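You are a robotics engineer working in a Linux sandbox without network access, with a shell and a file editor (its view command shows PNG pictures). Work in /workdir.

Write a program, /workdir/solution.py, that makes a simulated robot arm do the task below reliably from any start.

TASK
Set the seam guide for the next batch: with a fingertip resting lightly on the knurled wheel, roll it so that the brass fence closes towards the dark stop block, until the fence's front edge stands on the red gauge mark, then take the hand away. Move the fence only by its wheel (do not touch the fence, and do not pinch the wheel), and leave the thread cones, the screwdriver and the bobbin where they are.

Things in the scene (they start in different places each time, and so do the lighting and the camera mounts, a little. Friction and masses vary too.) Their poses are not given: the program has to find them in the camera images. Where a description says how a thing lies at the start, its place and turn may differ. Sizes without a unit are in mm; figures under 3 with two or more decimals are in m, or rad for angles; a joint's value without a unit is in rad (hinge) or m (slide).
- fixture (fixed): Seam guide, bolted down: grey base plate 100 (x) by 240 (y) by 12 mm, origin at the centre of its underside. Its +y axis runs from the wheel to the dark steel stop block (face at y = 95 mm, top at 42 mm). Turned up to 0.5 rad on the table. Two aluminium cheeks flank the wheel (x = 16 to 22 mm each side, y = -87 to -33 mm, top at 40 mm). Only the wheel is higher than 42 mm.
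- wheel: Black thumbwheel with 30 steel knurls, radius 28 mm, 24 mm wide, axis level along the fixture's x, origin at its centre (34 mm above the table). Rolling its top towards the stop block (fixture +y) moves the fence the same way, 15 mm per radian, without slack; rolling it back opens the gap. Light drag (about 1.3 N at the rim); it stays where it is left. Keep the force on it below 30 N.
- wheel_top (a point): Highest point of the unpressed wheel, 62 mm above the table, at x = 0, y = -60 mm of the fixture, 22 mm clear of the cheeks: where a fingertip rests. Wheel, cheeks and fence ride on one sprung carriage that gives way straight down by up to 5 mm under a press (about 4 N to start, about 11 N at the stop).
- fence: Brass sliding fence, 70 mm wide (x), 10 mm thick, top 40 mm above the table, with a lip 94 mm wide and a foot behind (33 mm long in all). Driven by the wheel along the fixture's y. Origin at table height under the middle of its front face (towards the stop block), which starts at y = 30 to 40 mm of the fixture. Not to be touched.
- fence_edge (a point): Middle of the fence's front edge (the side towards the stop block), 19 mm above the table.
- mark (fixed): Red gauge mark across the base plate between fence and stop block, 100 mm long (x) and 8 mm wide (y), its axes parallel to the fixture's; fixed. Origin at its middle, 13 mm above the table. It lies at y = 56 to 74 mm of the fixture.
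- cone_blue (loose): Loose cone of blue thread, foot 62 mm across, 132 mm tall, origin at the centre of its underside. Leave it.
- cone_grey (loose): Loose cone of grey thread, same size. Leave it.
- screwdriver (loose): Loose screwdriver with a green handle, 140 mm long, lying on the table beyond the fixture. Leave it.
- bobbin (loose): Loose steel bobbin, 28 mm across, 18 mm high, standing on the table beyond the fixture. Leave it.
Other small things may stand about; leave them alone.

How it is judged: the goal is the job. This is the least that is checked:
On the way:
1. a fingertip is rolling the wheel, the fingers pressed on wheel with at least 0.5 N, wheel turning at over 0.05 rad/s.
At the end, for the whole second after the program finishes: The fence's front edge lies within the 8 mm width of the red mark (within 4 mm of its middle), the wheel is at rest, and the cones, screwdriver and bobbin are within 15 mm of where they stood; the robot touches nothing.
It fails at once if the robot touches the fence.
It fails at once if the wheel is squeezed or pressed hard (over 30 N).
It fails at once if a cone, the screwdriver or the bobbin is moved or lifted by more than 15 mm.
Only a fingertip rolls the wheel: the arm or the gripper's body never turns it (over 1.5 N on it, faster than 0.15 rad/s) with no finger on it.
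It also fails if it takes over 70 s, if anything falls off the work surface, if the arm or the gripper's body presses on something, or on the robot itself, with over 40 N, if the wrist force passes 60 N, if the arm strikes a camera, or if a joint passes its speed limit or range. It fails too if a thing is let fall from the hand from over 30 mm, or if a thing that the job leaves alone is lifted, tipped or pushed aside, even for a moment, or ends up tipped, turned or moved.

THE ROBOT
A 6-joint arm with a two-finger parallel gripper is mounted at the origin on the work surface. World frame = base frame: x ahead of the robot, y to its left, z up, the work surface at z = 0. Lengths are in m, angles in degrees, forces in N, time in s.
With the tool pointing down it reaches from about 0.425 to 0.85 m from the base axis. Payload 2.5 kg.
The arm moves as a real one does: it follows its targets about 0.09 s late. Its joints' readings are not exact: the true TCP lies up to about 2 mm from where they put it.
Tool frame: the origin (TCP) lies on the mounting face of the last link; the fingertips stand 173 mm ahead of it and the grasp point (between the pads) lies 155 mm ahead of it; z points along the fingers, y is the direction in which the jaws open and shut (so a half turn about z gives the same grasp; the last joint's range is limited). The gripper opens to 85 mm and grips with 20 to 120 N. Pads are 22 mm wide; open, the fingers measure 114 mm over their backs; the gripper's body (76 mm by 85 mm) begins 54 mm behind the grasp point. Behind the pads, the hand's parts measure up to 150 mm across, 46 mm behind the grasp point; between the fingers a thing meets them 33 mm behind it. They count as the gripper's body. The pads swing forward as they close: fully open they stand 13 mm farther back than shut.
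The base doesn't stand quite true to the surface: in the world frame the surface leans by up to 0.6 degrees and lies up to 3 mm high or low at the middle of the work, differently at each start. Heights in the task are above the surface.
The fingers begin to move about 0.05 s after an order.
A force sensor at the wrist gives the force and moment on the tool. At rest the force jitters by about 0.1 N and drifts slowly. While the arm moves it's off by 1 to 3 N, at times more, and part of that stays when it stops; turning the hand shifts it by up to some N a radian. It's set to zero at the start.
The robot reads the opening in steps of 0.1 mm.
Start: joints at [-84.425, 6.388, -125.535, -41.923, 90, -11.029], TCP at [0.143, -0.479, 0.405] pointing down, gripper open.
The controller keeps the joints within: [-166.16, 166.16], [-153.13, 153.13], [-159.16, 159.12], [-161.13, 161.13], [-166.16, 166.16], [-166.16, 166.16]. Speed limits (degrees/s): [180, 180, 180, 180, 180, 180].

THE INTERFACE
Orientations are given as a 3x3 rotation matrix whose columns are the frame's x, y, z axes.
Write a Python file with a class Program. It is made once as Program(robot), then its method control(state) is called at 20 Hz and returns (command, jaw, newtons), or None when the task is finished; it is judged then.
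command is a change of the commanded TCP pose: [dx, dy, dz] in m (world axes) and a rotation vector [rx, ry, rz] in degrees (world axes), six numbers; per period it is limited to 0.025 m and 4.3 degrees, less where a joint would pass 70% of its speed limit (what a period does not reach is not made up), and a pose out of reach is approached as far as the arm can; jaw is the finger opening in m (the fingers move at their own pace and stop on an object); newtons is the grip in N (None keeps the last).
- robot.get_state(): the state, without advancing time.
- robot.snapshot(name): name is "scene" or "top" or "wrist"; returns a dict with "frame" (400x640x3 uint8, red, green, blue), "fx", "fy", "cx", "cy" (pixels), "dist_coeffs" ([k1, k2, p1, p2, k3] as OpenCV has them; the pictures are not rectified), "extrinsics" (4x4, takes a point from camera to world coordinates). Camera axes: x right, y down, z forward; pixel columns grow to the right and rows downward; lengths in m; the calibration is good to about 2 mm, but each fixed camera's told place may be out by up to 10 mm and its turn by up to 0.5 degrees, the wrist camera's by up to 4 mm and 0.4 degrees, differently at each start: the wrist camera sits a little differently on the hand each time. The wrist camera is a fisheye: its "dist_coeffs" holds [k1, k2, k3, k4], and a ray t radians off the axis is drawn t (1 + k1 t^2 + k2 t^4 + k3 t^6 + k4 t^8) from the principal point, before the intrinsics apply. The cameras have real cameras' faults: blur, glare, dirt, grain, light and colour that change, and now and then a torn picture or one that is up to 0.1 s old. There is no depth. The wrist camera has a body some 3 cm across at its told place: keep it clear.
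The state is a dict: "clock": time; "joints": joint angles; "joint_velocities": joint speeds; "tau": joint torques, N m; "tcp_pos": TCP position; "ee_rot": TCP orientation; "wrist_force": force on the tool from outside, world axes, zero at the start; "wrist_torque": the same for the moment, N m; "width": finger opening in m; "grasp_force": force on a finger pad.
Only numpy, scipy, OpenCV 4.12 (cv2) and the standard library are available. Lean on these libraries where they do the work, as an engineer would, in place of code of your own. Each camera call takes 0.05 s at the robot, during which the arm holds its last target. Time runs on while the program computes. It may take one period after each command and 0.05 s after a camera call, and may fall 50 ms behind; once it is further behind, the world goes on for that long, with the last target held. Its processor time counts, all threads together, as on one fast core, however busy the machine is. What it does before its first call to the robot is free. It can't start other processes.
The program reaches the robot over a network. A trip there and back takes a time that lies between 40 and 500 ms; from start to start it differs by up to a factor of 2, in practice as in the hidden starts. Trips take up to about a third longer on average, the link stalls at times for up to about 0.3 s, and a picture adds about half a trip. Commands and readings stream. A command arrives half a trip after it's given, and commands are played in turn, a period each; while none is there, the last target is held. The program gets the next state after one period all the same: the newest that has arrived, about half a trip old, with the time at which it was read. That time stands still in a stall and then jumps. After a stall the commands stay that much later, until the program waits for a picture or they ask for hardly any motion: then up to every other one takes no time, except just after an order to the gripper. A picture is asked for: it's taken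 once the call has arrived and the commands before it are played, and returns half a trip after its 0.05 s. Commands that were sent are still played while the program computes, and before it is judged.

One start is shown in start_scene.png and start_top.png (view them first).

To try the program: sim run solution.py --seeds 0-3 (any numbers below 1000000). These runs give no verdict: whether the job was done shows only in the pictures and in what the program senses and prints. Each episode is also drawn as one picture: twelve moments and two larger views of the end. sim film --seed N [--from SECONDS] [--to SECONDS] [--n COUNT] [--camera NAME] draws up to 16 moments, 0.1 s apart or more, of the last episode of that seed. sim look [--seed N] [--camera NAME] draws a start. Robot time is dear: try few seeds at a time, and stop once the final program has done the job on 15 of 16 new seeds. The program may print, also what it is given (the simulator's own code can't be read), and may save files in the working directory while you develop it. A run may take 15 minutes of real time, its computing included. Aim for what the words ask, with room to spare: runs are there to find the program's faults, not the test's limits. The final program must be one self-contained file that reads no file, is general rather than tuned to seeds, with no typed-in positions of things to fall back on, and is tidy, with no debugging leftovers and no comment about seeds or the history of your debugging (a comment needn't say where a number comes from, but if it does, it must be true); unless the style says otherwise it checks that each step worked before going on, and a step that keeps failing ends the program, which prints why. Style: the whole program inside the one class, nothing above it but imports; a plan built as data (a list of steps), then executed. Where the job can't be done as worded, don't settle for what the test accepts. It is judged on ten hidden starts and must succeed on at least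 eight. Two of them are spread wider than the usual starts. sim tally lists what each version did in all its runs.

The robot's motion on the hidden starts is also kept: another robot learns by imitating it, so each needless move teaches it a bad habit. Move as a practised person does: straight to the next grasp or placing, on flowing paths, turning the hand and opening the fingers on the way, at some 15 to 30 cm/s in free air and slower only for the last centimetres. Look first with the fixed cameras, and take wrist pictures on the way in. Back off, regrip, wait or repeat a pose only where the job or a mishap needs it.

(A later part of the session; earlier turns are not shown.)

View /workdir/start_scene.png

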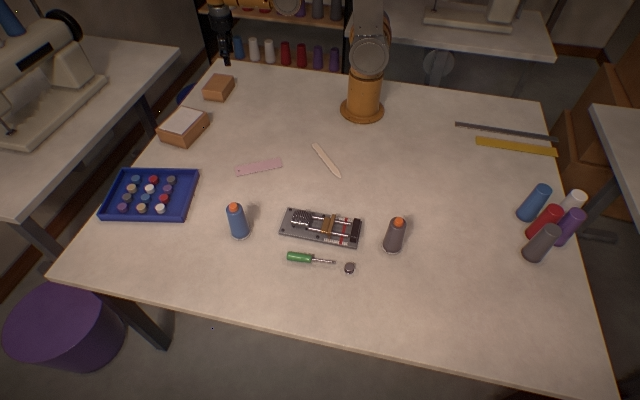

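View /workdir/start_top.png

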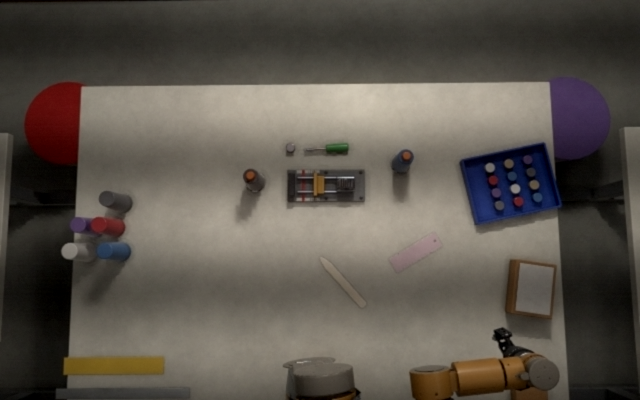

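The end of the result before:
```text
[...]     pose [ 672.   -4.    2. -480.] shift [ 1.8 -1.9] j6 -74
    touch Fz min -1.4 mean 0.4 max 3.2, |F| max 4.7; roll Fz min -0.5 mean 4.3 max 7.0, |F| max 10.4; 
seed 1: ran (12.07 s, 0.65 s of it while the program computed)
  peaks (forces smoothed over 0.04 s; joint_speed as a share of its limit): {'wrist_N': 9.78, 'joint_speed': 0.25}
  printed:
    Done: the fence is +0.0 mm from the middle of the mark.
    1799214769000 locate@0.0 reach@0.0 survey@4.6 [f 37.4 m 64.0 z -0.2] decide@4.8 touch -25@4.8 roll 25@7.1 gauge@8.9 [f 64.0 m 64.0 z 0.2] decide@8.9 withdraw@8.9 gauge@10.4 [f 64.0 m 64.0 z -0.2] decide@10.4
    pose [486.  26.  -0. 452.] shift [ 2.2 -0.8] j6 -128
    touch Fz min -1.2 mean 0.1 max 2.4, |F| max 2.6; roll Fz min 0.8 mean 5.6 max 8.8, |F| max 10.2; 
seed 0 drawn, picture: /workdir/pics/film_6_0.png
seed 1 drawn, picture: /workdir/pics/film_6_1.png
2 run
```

```bash
cd /workdir; cat > dev/show.py <<'E'
import sys; sys.path.insert(0,'/workdir')
from dev.u import *
np.set_printoptions(precision=1,suppress=True,linewidth=220)
log,pics,pose,wheel=pickle.load(open(sys.argv[1],'rb'))
c,s=np.cos(pose[3]),np.sin(pose[3]); A=np.array([[c,-s,0],[s,c,0],[0,0,1]])
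for i,(cur,st,tip,sh,ff) in enumerate(log):
    if cur in('touch','roll','withdraw') and i%int(sys.argv[2])==0:
        m=st['tcp_pos']+.173*st['ee_rot'][:,2]
        print(cur,'%.2f'%st['clock'],(tip-wheel)@A*1e3,(m-wheel)@A*1e3,(st['wrist_force']-ff)@A,sh*1e3)
E
python3 dev/show.py dev/r_1799214768943.pkl 1;python3 dev/show.py dev/r_1799214769000.pkl 1 | sed -n 30,95p
```

View /workdir/pics/film_6_1.png

```text
touch 4.28 [  1.6 -23.5  54.1] [  1.4 -23.1  54. ] [ 0.   0.1 -0.1] [0. 0.]
touch 4.66 [  1.6 -23.4  53.6] [  1.6 -23.8  54.1] [ 0.1 -0.2  0.1] [0. 0.]
touch 4.72 [  1.5 -23.1  52.2] [  1.6 -23.9  54. ] [-0.  -0.1  0. ] [0. 0.]
touch 4.76 [  1.3 -22.6  49.6] [  1.6 -23.9  54. ] [-0.  -0.1 -0.1] [0. 0.]
touch 4.82 [  1.1 -21.9  45.7] [  1.7 -23.9  54.2] [-0.  -0.1 -0.1] [0. 0.]
touch 4.87 [  0.8 -21.   40.6] [  1.9 -23.9  54.5] [ 0.1 -0.2  0.2] [0. 0.]
touch 4.91 [  0.6 -20.1  34.5] [  2.  -23.8  54.6] [ 0.1 -0.1 -0.2] [0. 0.]
touch 4.96 [  0.3 -19.4  27.9] [  2.6 -23.7  54.7] [-0.2 -0.2  0.6] [0. 0.]
touch 5.02 [  0.2 -18.9  21.7] [  3.3 -23.5  53.2] [ 0.5 -0.4  1.1] [0. 0.]
touch 5.06 [  0.1 -18.6  16.4] [  3.2 -23.2  50.2] [ 0.4 -0.8  0.7] [0. 0.]
touch 5.12 [  0.  -18.4  12.3] [  2.4 -22.2  43.8] [-0.5 -0.4  0.4] [0. 0.]
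touch 5.17 [  0.  -18.3   9.4] [  1.6 -21.3  37.1] [ 0.1 -1.2 -0.3] [0. 0.]
touch 5.22 [  0.  -18.3   7.6] [  0.9 -20.5  29.9] [ 0.9 -0.3  0.2] [0. 0.]
touch 5.26 [  0.  -18.3   6.7] [  0.2 -20.   24. ] [ 0.4 -0.4 -0.1] [0. 0.]
touch 5.32 [ -0.  -18.3   6.2] [ -0.3 -19.6  16.8] [ 0.3 -0.  -1.2] [0. 0.]
touch 5.37 [ -0.  -18.3   5.8] [ -0.5 -19.4  12.2] [-0.  -0.1 -0.4] [0. 0.]
touch 5.42 [ -0.  -18.3   5.3] [ -0.6 -19.3   9.1] [-0.2  0.  -0.8] [0. 0.]
touch 5.47 [ -0.  -18.3   4.9] [ -0.6 -19.2   7.2] [-0.1 -0.3 -0.3] [0. 0.]
touch 5.52 [ -0.  -18.3   4.4] [ -0.4 -19.1   6.5] [ 0.  -0.4  0. ] [0. 0.]
touch 5.57 [ -0.  -18.3   4. ] [ -0.2 -19.    6.4] [ 0.1 -0.4  0.2] [0. 0.]
touch 5.62 [ -0.  -18.3   3.5] [  0.1 -18.9   6.4] [ 0.  -0.1  0.4] [0. 0.]
touch 5.67 [ -0.  -18.3   3.1] [  0.1 -18.8   6.2] [ 0.2 -0.1  0.4] [0. 0.]
touch 5.72 [ -0.  -18.3   2.6] [  0.1 -18.8   5.7] [ 0.2 -0.3  0.2] [0. 0.]
touch 5.77 [ -0.  -18.3   2.2] [  0.1 -18.8   5.2] [ 0.3 -0.2  0.1] [0. 0.]
touch 5.82 [ -0.  -18.3   1.7] [  0.1 -18.8   4.8] [ 0.2 -0.1  0.2] [0. 0.]
touch 5.87 [ -0.  -18.3   1.3] [  0.2 -18.8   4.3] [ 0.2 -0.2  0.2] [0. 0.]
touch 5.92 [ -0.  -18.3   0.8] [  0.2 -18.8   3.8] [ 0.3 -0.1  0.3] [0. 0.]
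touch 5.97 [ -0.  -18.3   0.4] [  0.2 -18.8   3.3] [ 0.3 -0.1  0.4] [0. 0.]
touch 6.01 [ -0.  -18.3  -0.1] [  0.2 -18.8   2.9] [0.1 0.  0.3] [0. 0.]
touch 6.07 [ -0.  -18.3  -0.5] [  0.2 -18.7   2.3] [0.  0.  0.3] [0. 0.]
touch 6.12 [ -0.  -18.3  -1. ] [  0.2 -18.7   1.9] [-0.  -0.   0.1] [0. 0.]
touch 6.16 [ -0.  -18.3  -1.4] [  0.2 -18.7   1.5] [-0.  -0.1  0.2] [0. 0.]
touch 6.22 [ -0.  -18.3  -1.9] [  0.2 -18.7   0.9] [ 0.2 -0.4  0.2] [0. 0.]
touch 6.27 [ -0.  -18.3  -2.3] [  0.2 -18.7   0.5] [ 0.1 -0.3  0.1] [0. 0.]
touch 6.32 [ -0.  -18.3  -2.8] [  0.2 -18.7   0. ] [ 0.  -0.3  0.2] [0. 0.]
touch 6.37 [ -0.  -18.3  -3.2] [  0.2 -18.7  -0.4] [ 0.1 -0.2  0.1] [0. 0.]
touch 6.42 [ -0.  -18.3  -3.7] [  0.2 -18.7  -0.9] [-0.  -0.1  0. ] [0. 0.]
touch 6.47 [ -0.  -18.3  -4.1] [  0.2 -18.7  -1.3] [-0.  -0.2  0.2] [0. 0.]
touch 6.52 [ -0.  -18.3  -4.6] [  0.2 -18.7  -1.8] [-0.  -0.4  0.1] [0. 0.]
touch 6.57 [ -0.  -18.3  -5. ] [  0.2 -18.7  -2.2] [ 0.  -0.4  0.1] [0. 0.]
touch 6.62 [ -0.  -18.3  -5.5] [  0.2 -18.7  -2.7] [ 0.  -0.   0.2] [0. 0.]
roll 6.66 [ -0.  -18.3  -4.9] [  0.3 -18.7  -2.9] [-1.  -0.4  2.9] [ 0.5 -1.6]
roll 6.72 [ -0.  -18.2  -4.8] [  0.4 -18.7  -3.1] [-3.4 -1.3  4.8] [ 0.4 -1.5]
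roll 6.77 [ -0.  -17.8  -4.7] [  0.4 -18.7  -3.5] [-3.4 -1.3  4.9] [ 0.4 -1.6]
roll 6.82 [  0.  -17.   -4.5] [  0.5 -18.7  -3.9] [-4.  -1.4  5.6] [ 0.5 -1.6]
roll 6.87 [ -0.  -15.9  -4.3] [  0.4 -18.7  -4.3] [-3.5 -1.3  5.9] [ 0.5 -1.6]
roll 6.91 [ -0.  -14.4  -4.1] [  0.5 -18.8  -4.3] [-4.2 -1.6  5.9] [ 0.5 -1.6]
roll 6.96 [  0.  -12.7  -3.9] [  0.5 -18.8  -4.2] [-4.7 -2.2  6.1] [ 0.5 -1.6]
roll 7.02 [  0.  -10.8  -3.8] [  0.5 -18.7  -4.2] [-4.6 -3.3  5.7] [ 0.5 -1.6]
roll 7.07 [ 0.  -8.8 -3.8] [  0.7 -18.5  -4. ] [-4.4 -4.2  5.6] [ 0.5 -1.6]
roll 7.12 [-0.  -6.8 -3.9] [  1.  -17.7  -3.6] [-3.7 -4.2  5.1] [ 0.4 -1.7]
roll 7.16 [-0.  -4.9 -3.7] [  1.1 -16.6  -3.3] [-4.4 -3.8  6.1] [ 0.7 -1.5]
roll 7.21 [ 0.  -2.9 -3.6] [  1.1 -14.8  -2.9] [-4.5 -3.8  5.9] [ 1.  -1.4]
roll 7.27 [ 0.  -1.  -3.3] [  1.2 -12.4  -2.4] [-5.7 -3.2  6.3] [ 1.7 -1.1]
roll 7.31 [-0.   1.  -3.1] [  1.1 -10.5  -2.3] [-5.  -2.8  6.5] [ 2.4 -0.9]
roll 7.36 [-0.   2.9 -2.9] [ 1.1 -8.3 -2.2] [-5.1 -2.5  7. ] [ 3.1 -0.7]
roll 7.42 [ 0.   4.9 -2.7] [ 1.1 -5.8 -2.1] [-5.3 -2.   6.8] [ 3.4 -0.5]
roll 7.47 [ 0.   6.8 -2.7] [ 1.1 -3.7 -1.9] [-4.8 -1.4  6.4] [ 3.6 -0.5]
roll 7.52 [-0.   8.8 -2.6] [ 1.2 -1.8 -1.7] [-3.9 -1.6  6. ] [ 3.7 -0.4]
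roll 7.56 [-0.  10.8 -2.6] [ 1.2 -0.2 -1.5] [-3.9 -1.8  5.9] [ 3.8 -0.4]
roll 7.62 [-0.  12.7 -2.6] [ 1.2  2.  -1.3] [-3.6 -1.6  5.3] [ 3.8 -0.4]
roll 7.67 [ 0.  14.4 -2.6] [ 1.2  4.  -1.1] [-3.4 -1.6  4.8] [ 3.8 -0.4]
roll 7.72 [-0.  15.9 -2.6] [ 1.3  5.9 -1. ] [-3.2 -1.7  5. ] [ 3.8 -0.4]
roll 7.77 [-0.  17.  -2.6] [ 1.3  7.8 -1. ] [-3.  -1.5  5.1] [ 3.9 -0.3]
roll 7.82 [ 0.  17.8 -2.7] [ 1.3  9.9 -0.9] [-2.6 -1.   4.7] [ 3.8 -0.3]
roll 7.86 [ 0.  18.2 -2.7] [ 1.3 11.5 -0.9] [-2.  -0.9  5. ] [ 3.9 -0.3]
roll 7.92 [ 0.  18.3 -2.8] [ 1.2 13.7 -1. ] [-1.2 -0.1  4.4] [ 3.8 -0.4]
roll 7.97 [ 0.  18.3 -2.9] [ 1.1 14.9 -1.2] [ 0.2 -0.9  2.9] [ 3.7 -0.5]
roll 8.02 [ 0.  18.3 -2.9] [ 1.1 15.9 -1.4] [ 1.2 -1.2  2.2] [ 3.7 -0.5]
roll 8.07 [ 0.  18.3 -2.9] [ 1.  16.7 -1.7] [ 1.7 -0.7  1.9] [ 3.7 -0.5]
roll 8.11 [ 0.  18.3 -2.9] [ 0.9 17.1 -1.8] [ 1.9 -0.9  1.9] [ 3.7 -0.5]
touch 8.16 [ 0.  18.3 -2.9] [ 0.8 17.5 -1.9] [ 2.  -0.8  2. ] [ 3.7 -0.5]
touch 8.47 [-0.  18.3 -2.5] [ 0.7 17.8 -2. ] [ 2.5 -0.8  2.5] [ 3.7 -0.5]
touch 8.52 [-0.  18.3 -1.5] [ 0.6 17.9 -2.1] [ 2.6 -0.7  2.4] [ 3.7 -0.5]
touch 8.57 [-0.  18.   0.4] [ 0.6 17.9 -2.1] [ 2.7 -0.6  2.5] [ 3.7 -0.5]
touch 8.62 [ 0.  17.2  3. ] [ 0.6 17.9 -2.1] [ 2.7 -0.8  2.5] [ 3.7 -0.5]
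touch 8.67 [ 0.  15.5  6.2] [ 0.6 17.9 -2.1] [ 2.9 -0.7  2.6] [ 3.7 -0.5]
touch 8.71 [ 0.  12.4  9.2] [ 0.5 17.9 -2.1] [ 3.4 -0.6  3.2] [ 3.7 -0.5]
touch 8.77 [-0.   8.4 11.4] [ 0.1 17.9 -2.1] [3.1 0.  2.1] [ 3.7 -0.5]
touch 8.82 [-0.   3.8 12.7] [-1.3 17.9 -1.8] [ 0.1  0.  -0.9] [ 3.7 -0.5]
touch 8.87 [ 0.  -0.9 13. ] [-2.4 17.7 -0.3] [-0.5  0.2 -1.4] [ 3.7 -0.5]
touch 8.92 [ 0.  -5.5 12.2] [-2.2 16.6  3.4] [-0.4  0.5 -0. ] [ 3.7 -0.5]
touch 8.97 [-0.  -9.5 10.6] [-1.1 14.1  7.8] [ 0.1 -0.3  0.9] [ 3.7 -0.5]
touch 9.02 [ -0.  -12.4   8.3] [-0.2 10.2 11.5] [0.1 0.1 1. ] [ 3.7 -0.5]
touch 9.07 [ -0.  -14.1   5.9] [ 0.2  5.4 13.5] [ 0.1 -0.4  1.1] [ 3.7 -0.5]
touch 9.11 [ -0.  -14.8   3.9] [-0.1  1.1 13.6] [-0.2 -0.4  0.6] [ 3.7 -0.5]
touch 9.16 [ -0.  -15.    2.5] [-0.3 -4.  12.8] [ 0.2 -0.1  0.5] [ 3.7 -0.5]
touch 9.22 [ -0.  -15.1   1.8] [-0.2 -9.3 11.4] [-0.1 -1.2 -0.5] [ 3.7 -0.5]
touch 9.26 [ -0.  -15.1   1.3] [  0.4 -12.1  10.5] [ 0.2 -0.7  0.7] [ 3.7 -0.5]
touch 9.32 [ -0.  -15.1   0.8] [  0.8 -14.5   8.2] [ 0.4 -0.5  0.4] [ 3.7 -0.5]
touch 9.37 [ -0.  -15.1   0.4] [  0.3 -15.5   5.3] [ 0.2 -0.3 -0.2] [ 3.7 -0.5]
touch 9.42 [ -0.  -15.1  -0.1] [ -0.3 -15.7   3. ] [ 0.  -0.3 -0.2] [ 3.7 -0.5]
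touch 9.45 [ -0.  -15.1  -0.5] [ -0.4 -15.6   2.2] [-0.1 -0.1 -0.2] [ 3.7 -0.5]
touch 9.45 [ -0.  -15.1  -1. ] [ -0.4 -15.6   2.2] [-0.1 -0.1 -0.2] [ 3.7 -0.5]
touch 9.57 [ -0.  -15.1  -1.4] [  0.  -15.7   1.3] [ 0.3 -0.3  0.3] [ 3.7 -0.5]
touch 9.62 [ -0.  -15.1  -1.9] [ -0.  -15.6   0.9] [ 0.3 -0.1  0.2] [ 3.7 -0.5]
touch 9.67 [ -0.  -15.1  -2.3] [ -0.1 -15.6   0.7] [ 0.  -0.4  0.1] [ 3.7 -0.5]
touch 9.71 [ -0.  -15.1  -2.8] [  0.1 -15.6   0.6] [ 0.2 -0.3  0.2] [ 3.7 -0.5]
touch 9.77 [ -0.  -15.1  -3.2] [  0.1 -15.6   0.1] [ 0.1 -0.2  0.3] [ 3.7 -0.5]
touch 9.82 [ -0.  -15.1  -3.7] [ -0.1 -15.6  -0.5] [ 0.2 -0.2  0. ] [ 3.7 -0.5]
touch 9.87 [ -0.  -15.1  -4.1] [ -0.1 -15.7  -1. ] [ 0.1 -0.3  0.1] [ 3.7 -0.5]
touch 9.92 [ -0.  -15.1  -4.6] [ -0.1 -15.7  -1.5] [ 0.1 -0.1  0.2] [ 3.7 -0.5]
touch 9.97 [ -0.  -15.1  -5. ] [ -0.2 -15.7  -2. ] [-0.2 -0.4  0.1] [ 3.7 -0.5]
roll 10.02 [  0.  -15.1  -4. ] [ -0.  -15.7  -2.3] [-2.1 -0.8  3.1] [ 4.3 -0.5]
roll 10.07 [ -0.  -14.9  -4. ] [  0.1 -15.7  -2.5] [-3.9 -1.5  4.6] [ 4.3 -0.5]
roll 10.11 [  0.  -14.5  -3.9] [  0.1 -15.7  -2.8] [-4.1 -1.6  5. ] [ 4.3 -0.6]
roll 10.17 [  0.  -13.7  -3.7] [  0.1 -15.7  -3.3] [-5.1 -1.6  5.8] [ 4.3 -0.6]
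roll 10.22 [ -0.  -12.6  -3.4] [  0.1 -15.7  -3.8] [-5.5 -2.   6.3] [ 4.3 -0.6]
roll 10.27 [ -0.  -11.   -3.2] [  0.1 -15.7  -4.1] [-4.7 -1.6  6.1] [ 4.5 -0.6]
roll 10.32 [ 0.  -9.2 -2.9] [  0.2 -15.6  -3.9] [-6.1 -2.3  6.6] [ 4.4 -0.6]
roll 10.37 [-0.  -7.3 -2.8] [  0.2 -15.6  -3.9] [-6.4 -2.9  6.4] [ 4.4 -0.6]
roll 10.42 [-0.  -5.3 -2.8] [  0.2 -15.6  -3.9] [-6.8 -4.3  6.6] [ 4.5 -0.6]
roll 10.47 [-0.  -3.3 -2.8] [  0.3 -14.8  -3.7] [-6.2 -4.1  6.3] [ 4.5 -0.6]
roll 10.52 [ 0.  -1.3 -2.8] [  0.5 -13.4  -3.3] [-5.6 -4.2  6.3] [ 4.5 -0.6]
roll 10.57 [ 0.   0.7 -2.8] [  0.8 -11.5  -2.6] [-5.5 -3.8  6.4] [ 4.5 -0.6]
roll 10.62 [ 0.   2.7 -2.8] [ 0.9 -9.3 -2. ] [-5.4 -3.2  6.1] [ 4.5 -0.6]
roll 10.67 [ 0.   4.7 -2.6] [ 1.  -7.  -1.6] [-5.2 -2.5  6.6] [ 4.7 -0.4]
roll 10.72 [ 0.   6.7 -2.5] [ 1.  -4.8 -1.5] [-5.4 -2.1  6.6] [ 4.9 -0.3]
roll 10.77 [ 0.   8.7 -2.4] [ 1.  -2.7 -1.5] [-5.5 -2.   6.2] [ 5.  -0.2]
roll 10.81 [-0.  10.7 -2.4] [ 1.  -1.  -1.4] [-4.9 -1.8  5.9] [ 5.  -0.2]
roll 10.87 [-0.  12.7 -2.4] [ 1.1  1.2 -1.3] [-4.8 -2.4  5.9] [ 5.1 -0.2]
roll 10.92 [-0.  14.7 -2.4] [ 1.1  3.2 -1.3] [-4.  -1.7  5.4] [ 5.1 -0.2]
roll 10.97 [ 0.  16.7 -2.4] [ 1.1  5.3 -1.1] [-3.8 -1.2  5. ] [ 5.  -0.2]
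roll 11.02 [-0.  18.5 -2.5] [ 1.3  7.2 -1. ] [-3.7 -2.1  5.4] [ 5.1 -0.2]
roll 11.07 [-0.  20.  -2.7] [ 1.2  9.1 -1. ] [-3.5 -1.6  4.9] [ 5.1 -0.2]
roll 11.12 [ 0.  21.2 -2.9] [ 1.2 11.2 -1. ] [-3.5 -1.8  4.7] [ 5.  -0.2]
roll 11.17 [ 0.  21.9 -3.1] [ 1.2 13.3 -0.9] [-3.7 -1.1  4.4] [ 5.  -0.3]
roll 11.21 [-0.  22.4 -3.3] [ 1.2 15.  -1. ] [-2.7 -0.6  3.9] [ 5.  -0.4]
roll 11.27 [ 0.  22.5 -3.5] [ 1.1 17.  -1.3] [-0.  -1.1  1.8] [ 4.9 -0.5]
roll 11.32 [-0.  22.5 -3.7] [ 1.  18.5 -1.8] [ 0.3 -1.2  1. ] [ 4.7 -0.6]
roll 11.37 [-0.  22.5 -3.7] [ 0.5 20.1 -2.4] [ 0.  -0.3  0. ] [ 4.7 -0.6]
roll 11.42 [-0.  22.5 -3.7] [-0.  21.2 -3.1] [ 0.1 -0.3 -0.5] [ 4.7 -0.6]
roll 11.47 [-0.  22.5 -3.7] [-0.1 21.7 -3.4] [ 0.  -0.2 -0.3] [ 4.7 -0.6]
roll 11.51 [ 0.  22.6 -4.1] [ 0.  21.9 -3.4] [ 0.2 -0.2 -0.1] [ 4.1 -0.9]
roll 11.81 [-0.  22.7 -4.4] [ 0.1 21.9 -3.4] [ 0.1 -0.3  0.1] [ 3.6 -1.1]
roll 11.86 [ 0.  23.  -4.8] [ 0.1 22.  -3.4] [ 0.1 -0.1  0.2] [ 3.3 -1.2]
roll 11.91 [ 0.  23.5 -5.1] [ 0.1 22.  -3.5] [ 0.2 -0.2  0.1] [ 3.  -1.3]
roll 11.96 [ 0.  24.1 -5.6] [ 0.1 22.  -3.5] [ 0.2 -0.2  0. ] [ 2.8 -1.4]
roll 12.01 [ 0.  24.8 -6. ] [ 0.2 22.  -3.5] [ 0.3 -0.4  0.1] [ 2.7 -1.5]
roll 12.06 [-0.  25.5 -6.5] [ 0.2 22.1 -3.7] [-0.6 -0.3  2.1] [ 2.5 -1.6]
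roll 12.11 [ 0.  26.  -6.8] [ 0.2 22.5 -3.9] [-0.7 -0.4  2.7] [ 2.4 -1.6]
roll 12.16 [ 0.  26.3 -7.1] [ 0.2 23.1 -4.3] [-1.  -0.1  2.6] [ 2.2 -1.7]
roll 12.20 [-0.  26.4 -7.4] [ 0.2 23.6 -4.6] [-0.8 -0.3  3. ] [ 2.  -1.8]
roll 12.26 [-0.  26.4 -7.5] [ 0.2 24.5 -5.2] [-1.   0.2  2.7] [ 1.8 -1.9]
roll 12.30 [-0.  26.4 -7.5] [ 0.2 25.1 -5.6] [-0.9  0.1  2.6] [ 1.8 -1.9]
roll 12.36 [-0.  26.4 -7.5] [ 0.2 25.7 -6.1] [-0.5  0.5  2.6] [ 1.8 -1.9]
roll 12.41 [-0.  26.4 -7.5] [ 0.2 26.1 -6.4] [-0.9  0.5  2.9] [ 1.8 -1.9]
withdraw 12.46 [-0.  26.4 -7.5] [ 0.2 26.4 -6.6] [-0.9  0.8  3.3] [ 1.8 -1.9]
withdraw 12.73 [-0.  26.4 -6.9] [ 0.2 26.5 -6.8] [-1.   1.1  3.6] [ 1.8 -1.9]
withdraw 12.79 [ 0.  26.4 -5.5] [ 0.2 26.5 -6.8] [-1.   1.2  3.6] [ 1.8 -1.9]
withdraw 12.84 [-0.  26.4 -2.9] [ 0.2 26.5 -6.8] [-0.9  1.2  3.7] [ 1.8 -1.9]
withdraw 12.89 [-0.  26.4  1.2] [ 0.2 26.5 -6.8] [-1.   1.1  3.6] [ 1.8 -1.9]
withdraw 12.94 [-0.  26.4  6.8] [ 0.2 26.5 -6.8] [-1.   1.2  3.6] [ 1.8 -1.9]
withdraw 12.98 [-0.  26.4 13.9] [ 0.2 26.5 -6.8] [-0.9  1.2  3.6] [ 1.8 -1.9]
withdraw 13.03 [-0.  26.4 22.3] [ 0.  26.2 -6.6] [0.7 1.  0.8] [ 1.8 -1.9]
withdraw 13.09 [-0.  26.4 31.5] [-0.8 25.4 -5.4] [ 0.2 -0.3 -1.1] [ 1.8 -1.9]
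withdraw 13.14 [-0.  26.4 41.3] [-1.1 25.3 -1.8] [ 0.4 -0.6 -1. ] [ 1.8 -1.9]
withdraw 13.19 [-0.  26.4 51.2] [-0.9 25.6  4. ] [-0.1  0.2 -0.6] [ 1.8 -1.9]
withdraw 13.24 [-0.  26.4 61.1] [-0.4 25.6 11.6] [-0.  -0.1 -1. ] [ 1.8 -1.9]
withdraw 13.29 [-0.  26.4 70.9] [-0.  25.6 20.3] [ 0.6 -0.1 -0.9] [ 1.8 -1.9]
withdraw 13.33 [-0.  26.4 80.2] [-0.2 25.7 27.9] [ 0.4  0.  -0.1] [ 1.8 -1.9]
withdraw 13.39 [-0.  26.4 88.5] [-0.6 25.6 38.8] [ 0.4 -0.1 -0.5] [ 1.8 -1.9]
withdraw 13.43 [-0.  26.4 95.6] [-0.6 25.5 47.1] [-0.4 -0.1  0.4] [ 1.8 -1.9]
withdraw 13.48 [ -0.   26.4 101.3] [-0.5 25.6 57.4] [-0.7 -0.   0.1] [ 1.8 -1.9]
withdraw 13.54 [ -0.   26.4 105.4] [-0.  25.8 69.1] [-0.4  0.6  0.5] [ 1.8 -1.9]
withdraw 13.59 [ -0.   26.4 108. ] [-0.  25.7 77.8] [ 0.4 -0.2 -0.4] [ 1.8 -1.9]
withdraw 13.64 [ -0.   26.4 109.4] [-0.3 25.6 85.8] [-0.5 -0.4 -0.5] [ 1.8 -1.9]
withdraw 13.68 [ -0.   26.4 109.9] [-0.2 25.7 92.5] [0.3 0.2 0.4] [ 1.8 -1.9]
withdraw 13.74 [ -0.   26.4 110. ] [  0.2  25.8 100.5] [-0.3 -0.2  1. ] [ 1.8 -1.9]
withdraw 13.78 [ -0.   26.4 110. ] [  0.3  25.8 104.8] [ 0.1 -0.4  1.2] [ 1.8 -1.9]
withdraw 13.83 [ -0.   26.4 110. ] [  0.3  25.9 108.1] [-0.1 -0.6  0.7] [ 1.8 -1.9]
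withdraw 13.89 [ -0.   26.4 110. ] [  0.1  25.8 109.9] [-0.  -0.1  0.4] [ 1.8 -1.9]
touch 6.39 [ -0.  -24.3  -2. ] [ -0.5 -24.6   0.2] [-0.3  0.2  0. ] [0. 0.]
touch 6.44 [ -0.  -24.3  -2.4] [ -0.5 -24.6  -0.2] [-0.1  0.1 -0.1] [0. 0.]
touch 6.50 [ -0.  -24.3  -2.9] [ -0.5 -24.6  -0.8] [-0.2 -0.1 -0.1] [0. 0.]
touch 6.54 [ -0.  -24.3  -3.3] [ -0.5 -24.6  -1.2] [-0.1  0.1 -0. ] [0. 0.]
touch 6.59 [ -0.  -24.3  -3.8] [ -0.5 -24.6  -1.6] [-0.1 -0.  -0.1] [0. 0.]
touch 6.64 [ -0.  -24.3  -4.2] [ -0.5 -24.6  -2.1] [-0.2 -0.1  0. ] [0. 0.]
touch 6.69 [ -0.  -24.3  -4.7] [ -0.5 -24.6  -2.5] [-0.2 -0.1  0.3] [0. 0.]
touch 6.74 [ -0.  -24.3  -5.1] [ -0.5 -24.6  -3. ] [-0.2 -0.2  0.2] [0. 0.]
touch 6.79 [ -0.  -24.3  -5.6] [ -0.5 -24.6  -3.4] [-0.1 -0.  -0.1] [0. 0.]
touch 6.84 [ -0.  -24.3  -6. ] [ -0.5 -24.6  -3.9] [-0.1  0.1 -0.2] [0. 0.]
touch 6.89 [ -0.  -24.3  -6.5] [ -0.5 -24.6  -4.3] [-0.1 -0.1 -0. ] [0. 0.]
touch 6.94 [ -0.  -24.3  -6.9] [ -0.5 -24.6  -4.8] [0.  0.1 0. ] [0. 0.]
touch 6.99 [ -0.  -24.3  -7.4] [ -0.5 -24.6  -5.3] [ 0. -0. -0.] [0. 0.]
touch 7.04 [ -0.  -24.3  -7.8] [ -0.4 -24.8  -5.6] [-0.5  0.   1.6] [0. 0.]
touch 7.09 [ -0.  -24.3  -8.3] [ -0.3 -25.   -5.8] [-0.9 -0.5  2.4] [0. 0.]
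roll 7.14 [  0.  -24.3  -7.6] [ -0.3 -25.3  -6. ] [-1.4 -0.8  3.3] [ 0.9 -1.5]
roll 7.19 [ -0.  -24.2  -7.5] [ -0.3 -25.6  -6.3] [-2.1 -1.6  4.1] [ 0.9 -1.5]
roll 7.24 [  0.  -23.8  -7.3] [ -0.3 -25.7  -6.7] [-2.2 -2.3  4.3] [ 1.  -1.5]
roll 7.29 [  0.  -23.1  -6.9] [ -0.3 -25.8  -7.1] [-2.2 -2.7  4.9] [ 1.  -1.5]
roll 7.34 [  0.  -22.   -6.4] [ -0.3 -25.9  -7.5] [-2.  -3.   5.4] [ 1.  -1.5]
roll 7.39 [  0.  -20.5  -5.8] [ -0.3 -25.9  -7.5] [-2.1 -3.   5.3] [ 1.1 -1.5]
roll 7.44 [  0.  -18.8  -5.1] [ -0.3 -25.9  -7.5] [-2.3 -3.1  5.6] [ 1.  -1.5]
roll 7.49 [ -0.  -16.9  -4.6] [ -0.3 -25.9  -7.5] [-2.  -3.5  5.1] [ 1.1 -1.5]
roll 7.54 [ -0.  -14.9  -4.2] [ -0.3 -25.8  -7.2] [-2.6 -4.6  4.7] [ 1.1 -1.5]
roll 7.59 [ -0.  -13.   -3.9] [ -0.3 -25.6  -6.6] [-2.4 -6.   4.3] [ 1.1 -1.5]
roll 7.64 [  0.  -11.   -3.7] [ -0.2 -24.4  -6. ] [-2.6 -5.7  4.8] [ 1.2 -1.5]
roll 7.69 [-0.  -9.  -3.5] [ -0.2 -22.8  -5.3] [-2.7 -5.8  5.4] [ 1.4 -1.3]
roll 7.74 [-0.  -7.  -2.8] [ -0.2 -21.   -4.7] [-2.8 -5.6  6.9] [ 2.2 -0.6]
roll 7.79 [ 0.  -5.  -2.5] [ -0.2 -19.   -4.2] [-3.3 -5.1  7.3] [ 2.7 -0.3]
roll 7.84 [-0.  -3.  -2.2] [ -0.2 -16.9  -3.8] [-3.5 -4.   7.7] [3.1 0. ]
roll 7.89 [-0.  -1.  -2.2] [ -0.1 -14.9  -3.5] [-3.6 -3.9  7.8] [3.1 0. ]
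roll 7.94 [ 0.  1. -2.] [ -0.1 -12.7  -3.3] [-3.6 -3.7  8.8] [3.4 0.2]
roll 8.00 [-0.   3.  -1.9] [ -0.1 -10.1  -3. ] [-3.6 -2.4  8.6] [3.5 0.3]
roll 8.04 [-0.   5.  -1.9] [-0.1 -8.2 -2.7] [-3.9 -1.8  8. ] [3.5 0.3]
roll 8.09 [ 0.   7.  -1.9] [-0.1 -6.  -2.4] [-3.5 -1.3  7.9] [3.5 0.3]
roll 8.15 [ 0.   9.  -1.9] [-0.1 -3.5 -2.3] [-2.8 -1.9  7.5] [3.5 0.3]
roll 8.19 [-0. 11. -2.] [-0.  -2.  -2.1] [-2.7 -1.6  7.2] [3.4 0.2]
roll 8.24 [-0. 13. -2.] [-0.   0.1 -2. ] [-3.  -1.2  7.1] [3.4 0.2]
roll 8.29 [ 0.  14.9 -2. ] [-0.   2.2 -2.1] [-2.8 -1.2  7.4] [3.4 0.2]
roll 8.34 [-0.  16.9 -2.1] [ 0.  4. -2.] [-2.7 -2.2  7.1] [3.4 0.2]
roll 8.39 [-0.  18.8 -2.3] [ 0.1  6.1 -2. ] [-2.7 -1.6  7.3] [3.5 0.3]
roll 8.44 [-0.  20.5 -2.7] [ 0.1  8.3 -2.1] [-2.6 -0.8  6.7] [3.4 0.2]
roll 8.49 [ 0.  22.  -3.2] [ 0.1 10.5 -2.2] [-2.2 -0.5  6.4] [3.3 0.1]
roll 8.54 [ 0.  23.1 -3.7] [ 0.1 12.8 -2.4] [-2.2  0.2  5.9] [ 3.2 -0. ]
roll 8.59 [-0.  23.8 -4.1] [ 0.1 14.8 -2.5] [-1.7 -0.1  5.4] [ 3.1 -0.2]
roll 8.64 [ 0.  24.2 -4.5] [ 0.2 16.8 -2.6] [-1.8 -0.3  5.4] [ 2.9 -0.4]
roll 8.69 [ 0.  24.3 -5. ] [ 0.3 18.8 -2.7] [-0.8  0.2  3.7] [ 2.5 -0.6]
roll 8.73 [-0.  24.3 -5.3] [ 0.3 20.2 -2.9] [ 0.2 -1.3  0.8] [ 2.2 -0.8]
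roll 8.79 [-0.  24.3 -5.3] [ 0.2 21.8 -3.3] [ 0.1 -1.   0.9] [ 2.2 -0.8]
roll 8.84 [-0.  24.3 -5.3] [ 0.1 22.8 -3.8] [ 0.2 -1.2  1.1] [ 2.2 -0.8]
roll 8.89 [-0.  24.3 -5.3] [ 0.1 23.5 -4.3] [ 0.2 -0.8  1.3] [ 2.2 -0.8]
withdraw 8.94 [-0.  24.3 -5.3] [ 0.1 23.9 -4.7] [-0.4  0.5  2.9] [ 2.2 -0.8]
withdraw 9.25 [-0.  24.3 -4.7] [ 0.1 24.4 -5.3] [0.1 1.5 4.3] [ 2.2 -0.8]
withdraw 9.30 [-0.  24.3 -3.4] [ 0.1 24.4 -5.3] [0.1 1.4 4.4] [ 2.2 -0.8]
withdraw 9.35 [-0.  24.3 -0.8] [ 0.1 24.4 -5.4] [0.1 1.4 4.3] [ 2.2 -0.8]
withdraw 9.40 [-0.  24.3  3.2] [ 0.1 24.4 -5.4] [0.4 1.6 4.2] [ 2.2 -0.8]
withdraw 9.45 [-0.  24.3  8.7] [ 0.1 24.4 -5.4] [0.6 1.7 4.4] [ 2.2 -0.8]
withdraw 9.50 [-0.  24.3 15.6] [ 0.1 24.4 -5.3] [1.1 1.6 4. ] [ 2.2 -0.8]
withdraw 9.55 [-0.  24.3 23.8] [-0.2 24.5 -5. ] [2.7 1.3 1.8] [ 2.2 -0.8]
withdraw 9.60 [-0.  24.3 32.9] [-1.9 24.6 -4.4] [-0.9 -0.4 -1. ] [ 2.2 -0.8]
withdraw 9.65 [-0.  24.3 42.6] [-2.3 25.2 -1.7] [-0.2 -0.  -1.3] [ 2.2 -0.8]
withdraw 9.71 [-0.  24.3 52.3] [-2.  24.9  4.3] [ 0.2 -0.1 -0.3] [ 2.2 -0.8]
withdraw 9.75 [-0.  24.3 62.1] [-1.9 24.7  9.7] [-0.1 -0.2 -0.2] [ 2.2 -0.8]
withdraw 9.80 [-0.  24.3 71.8] [-1.8 24.9 17.2] [-0.2 -0.4  0.3] [ 2.2 -0.8]
withdraw 9.85 [-0.  24.3 80.9] [-1.9 24.8 25.8] [-0.  -0.6 -0. ] [ 2.2 -0.8]
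withdraw 9.90 [-0.  24.3 89.1] [-2.3 25.2 35. ] [-0.4 -0.1 -0.6] [ 2.2 -0.8]
```

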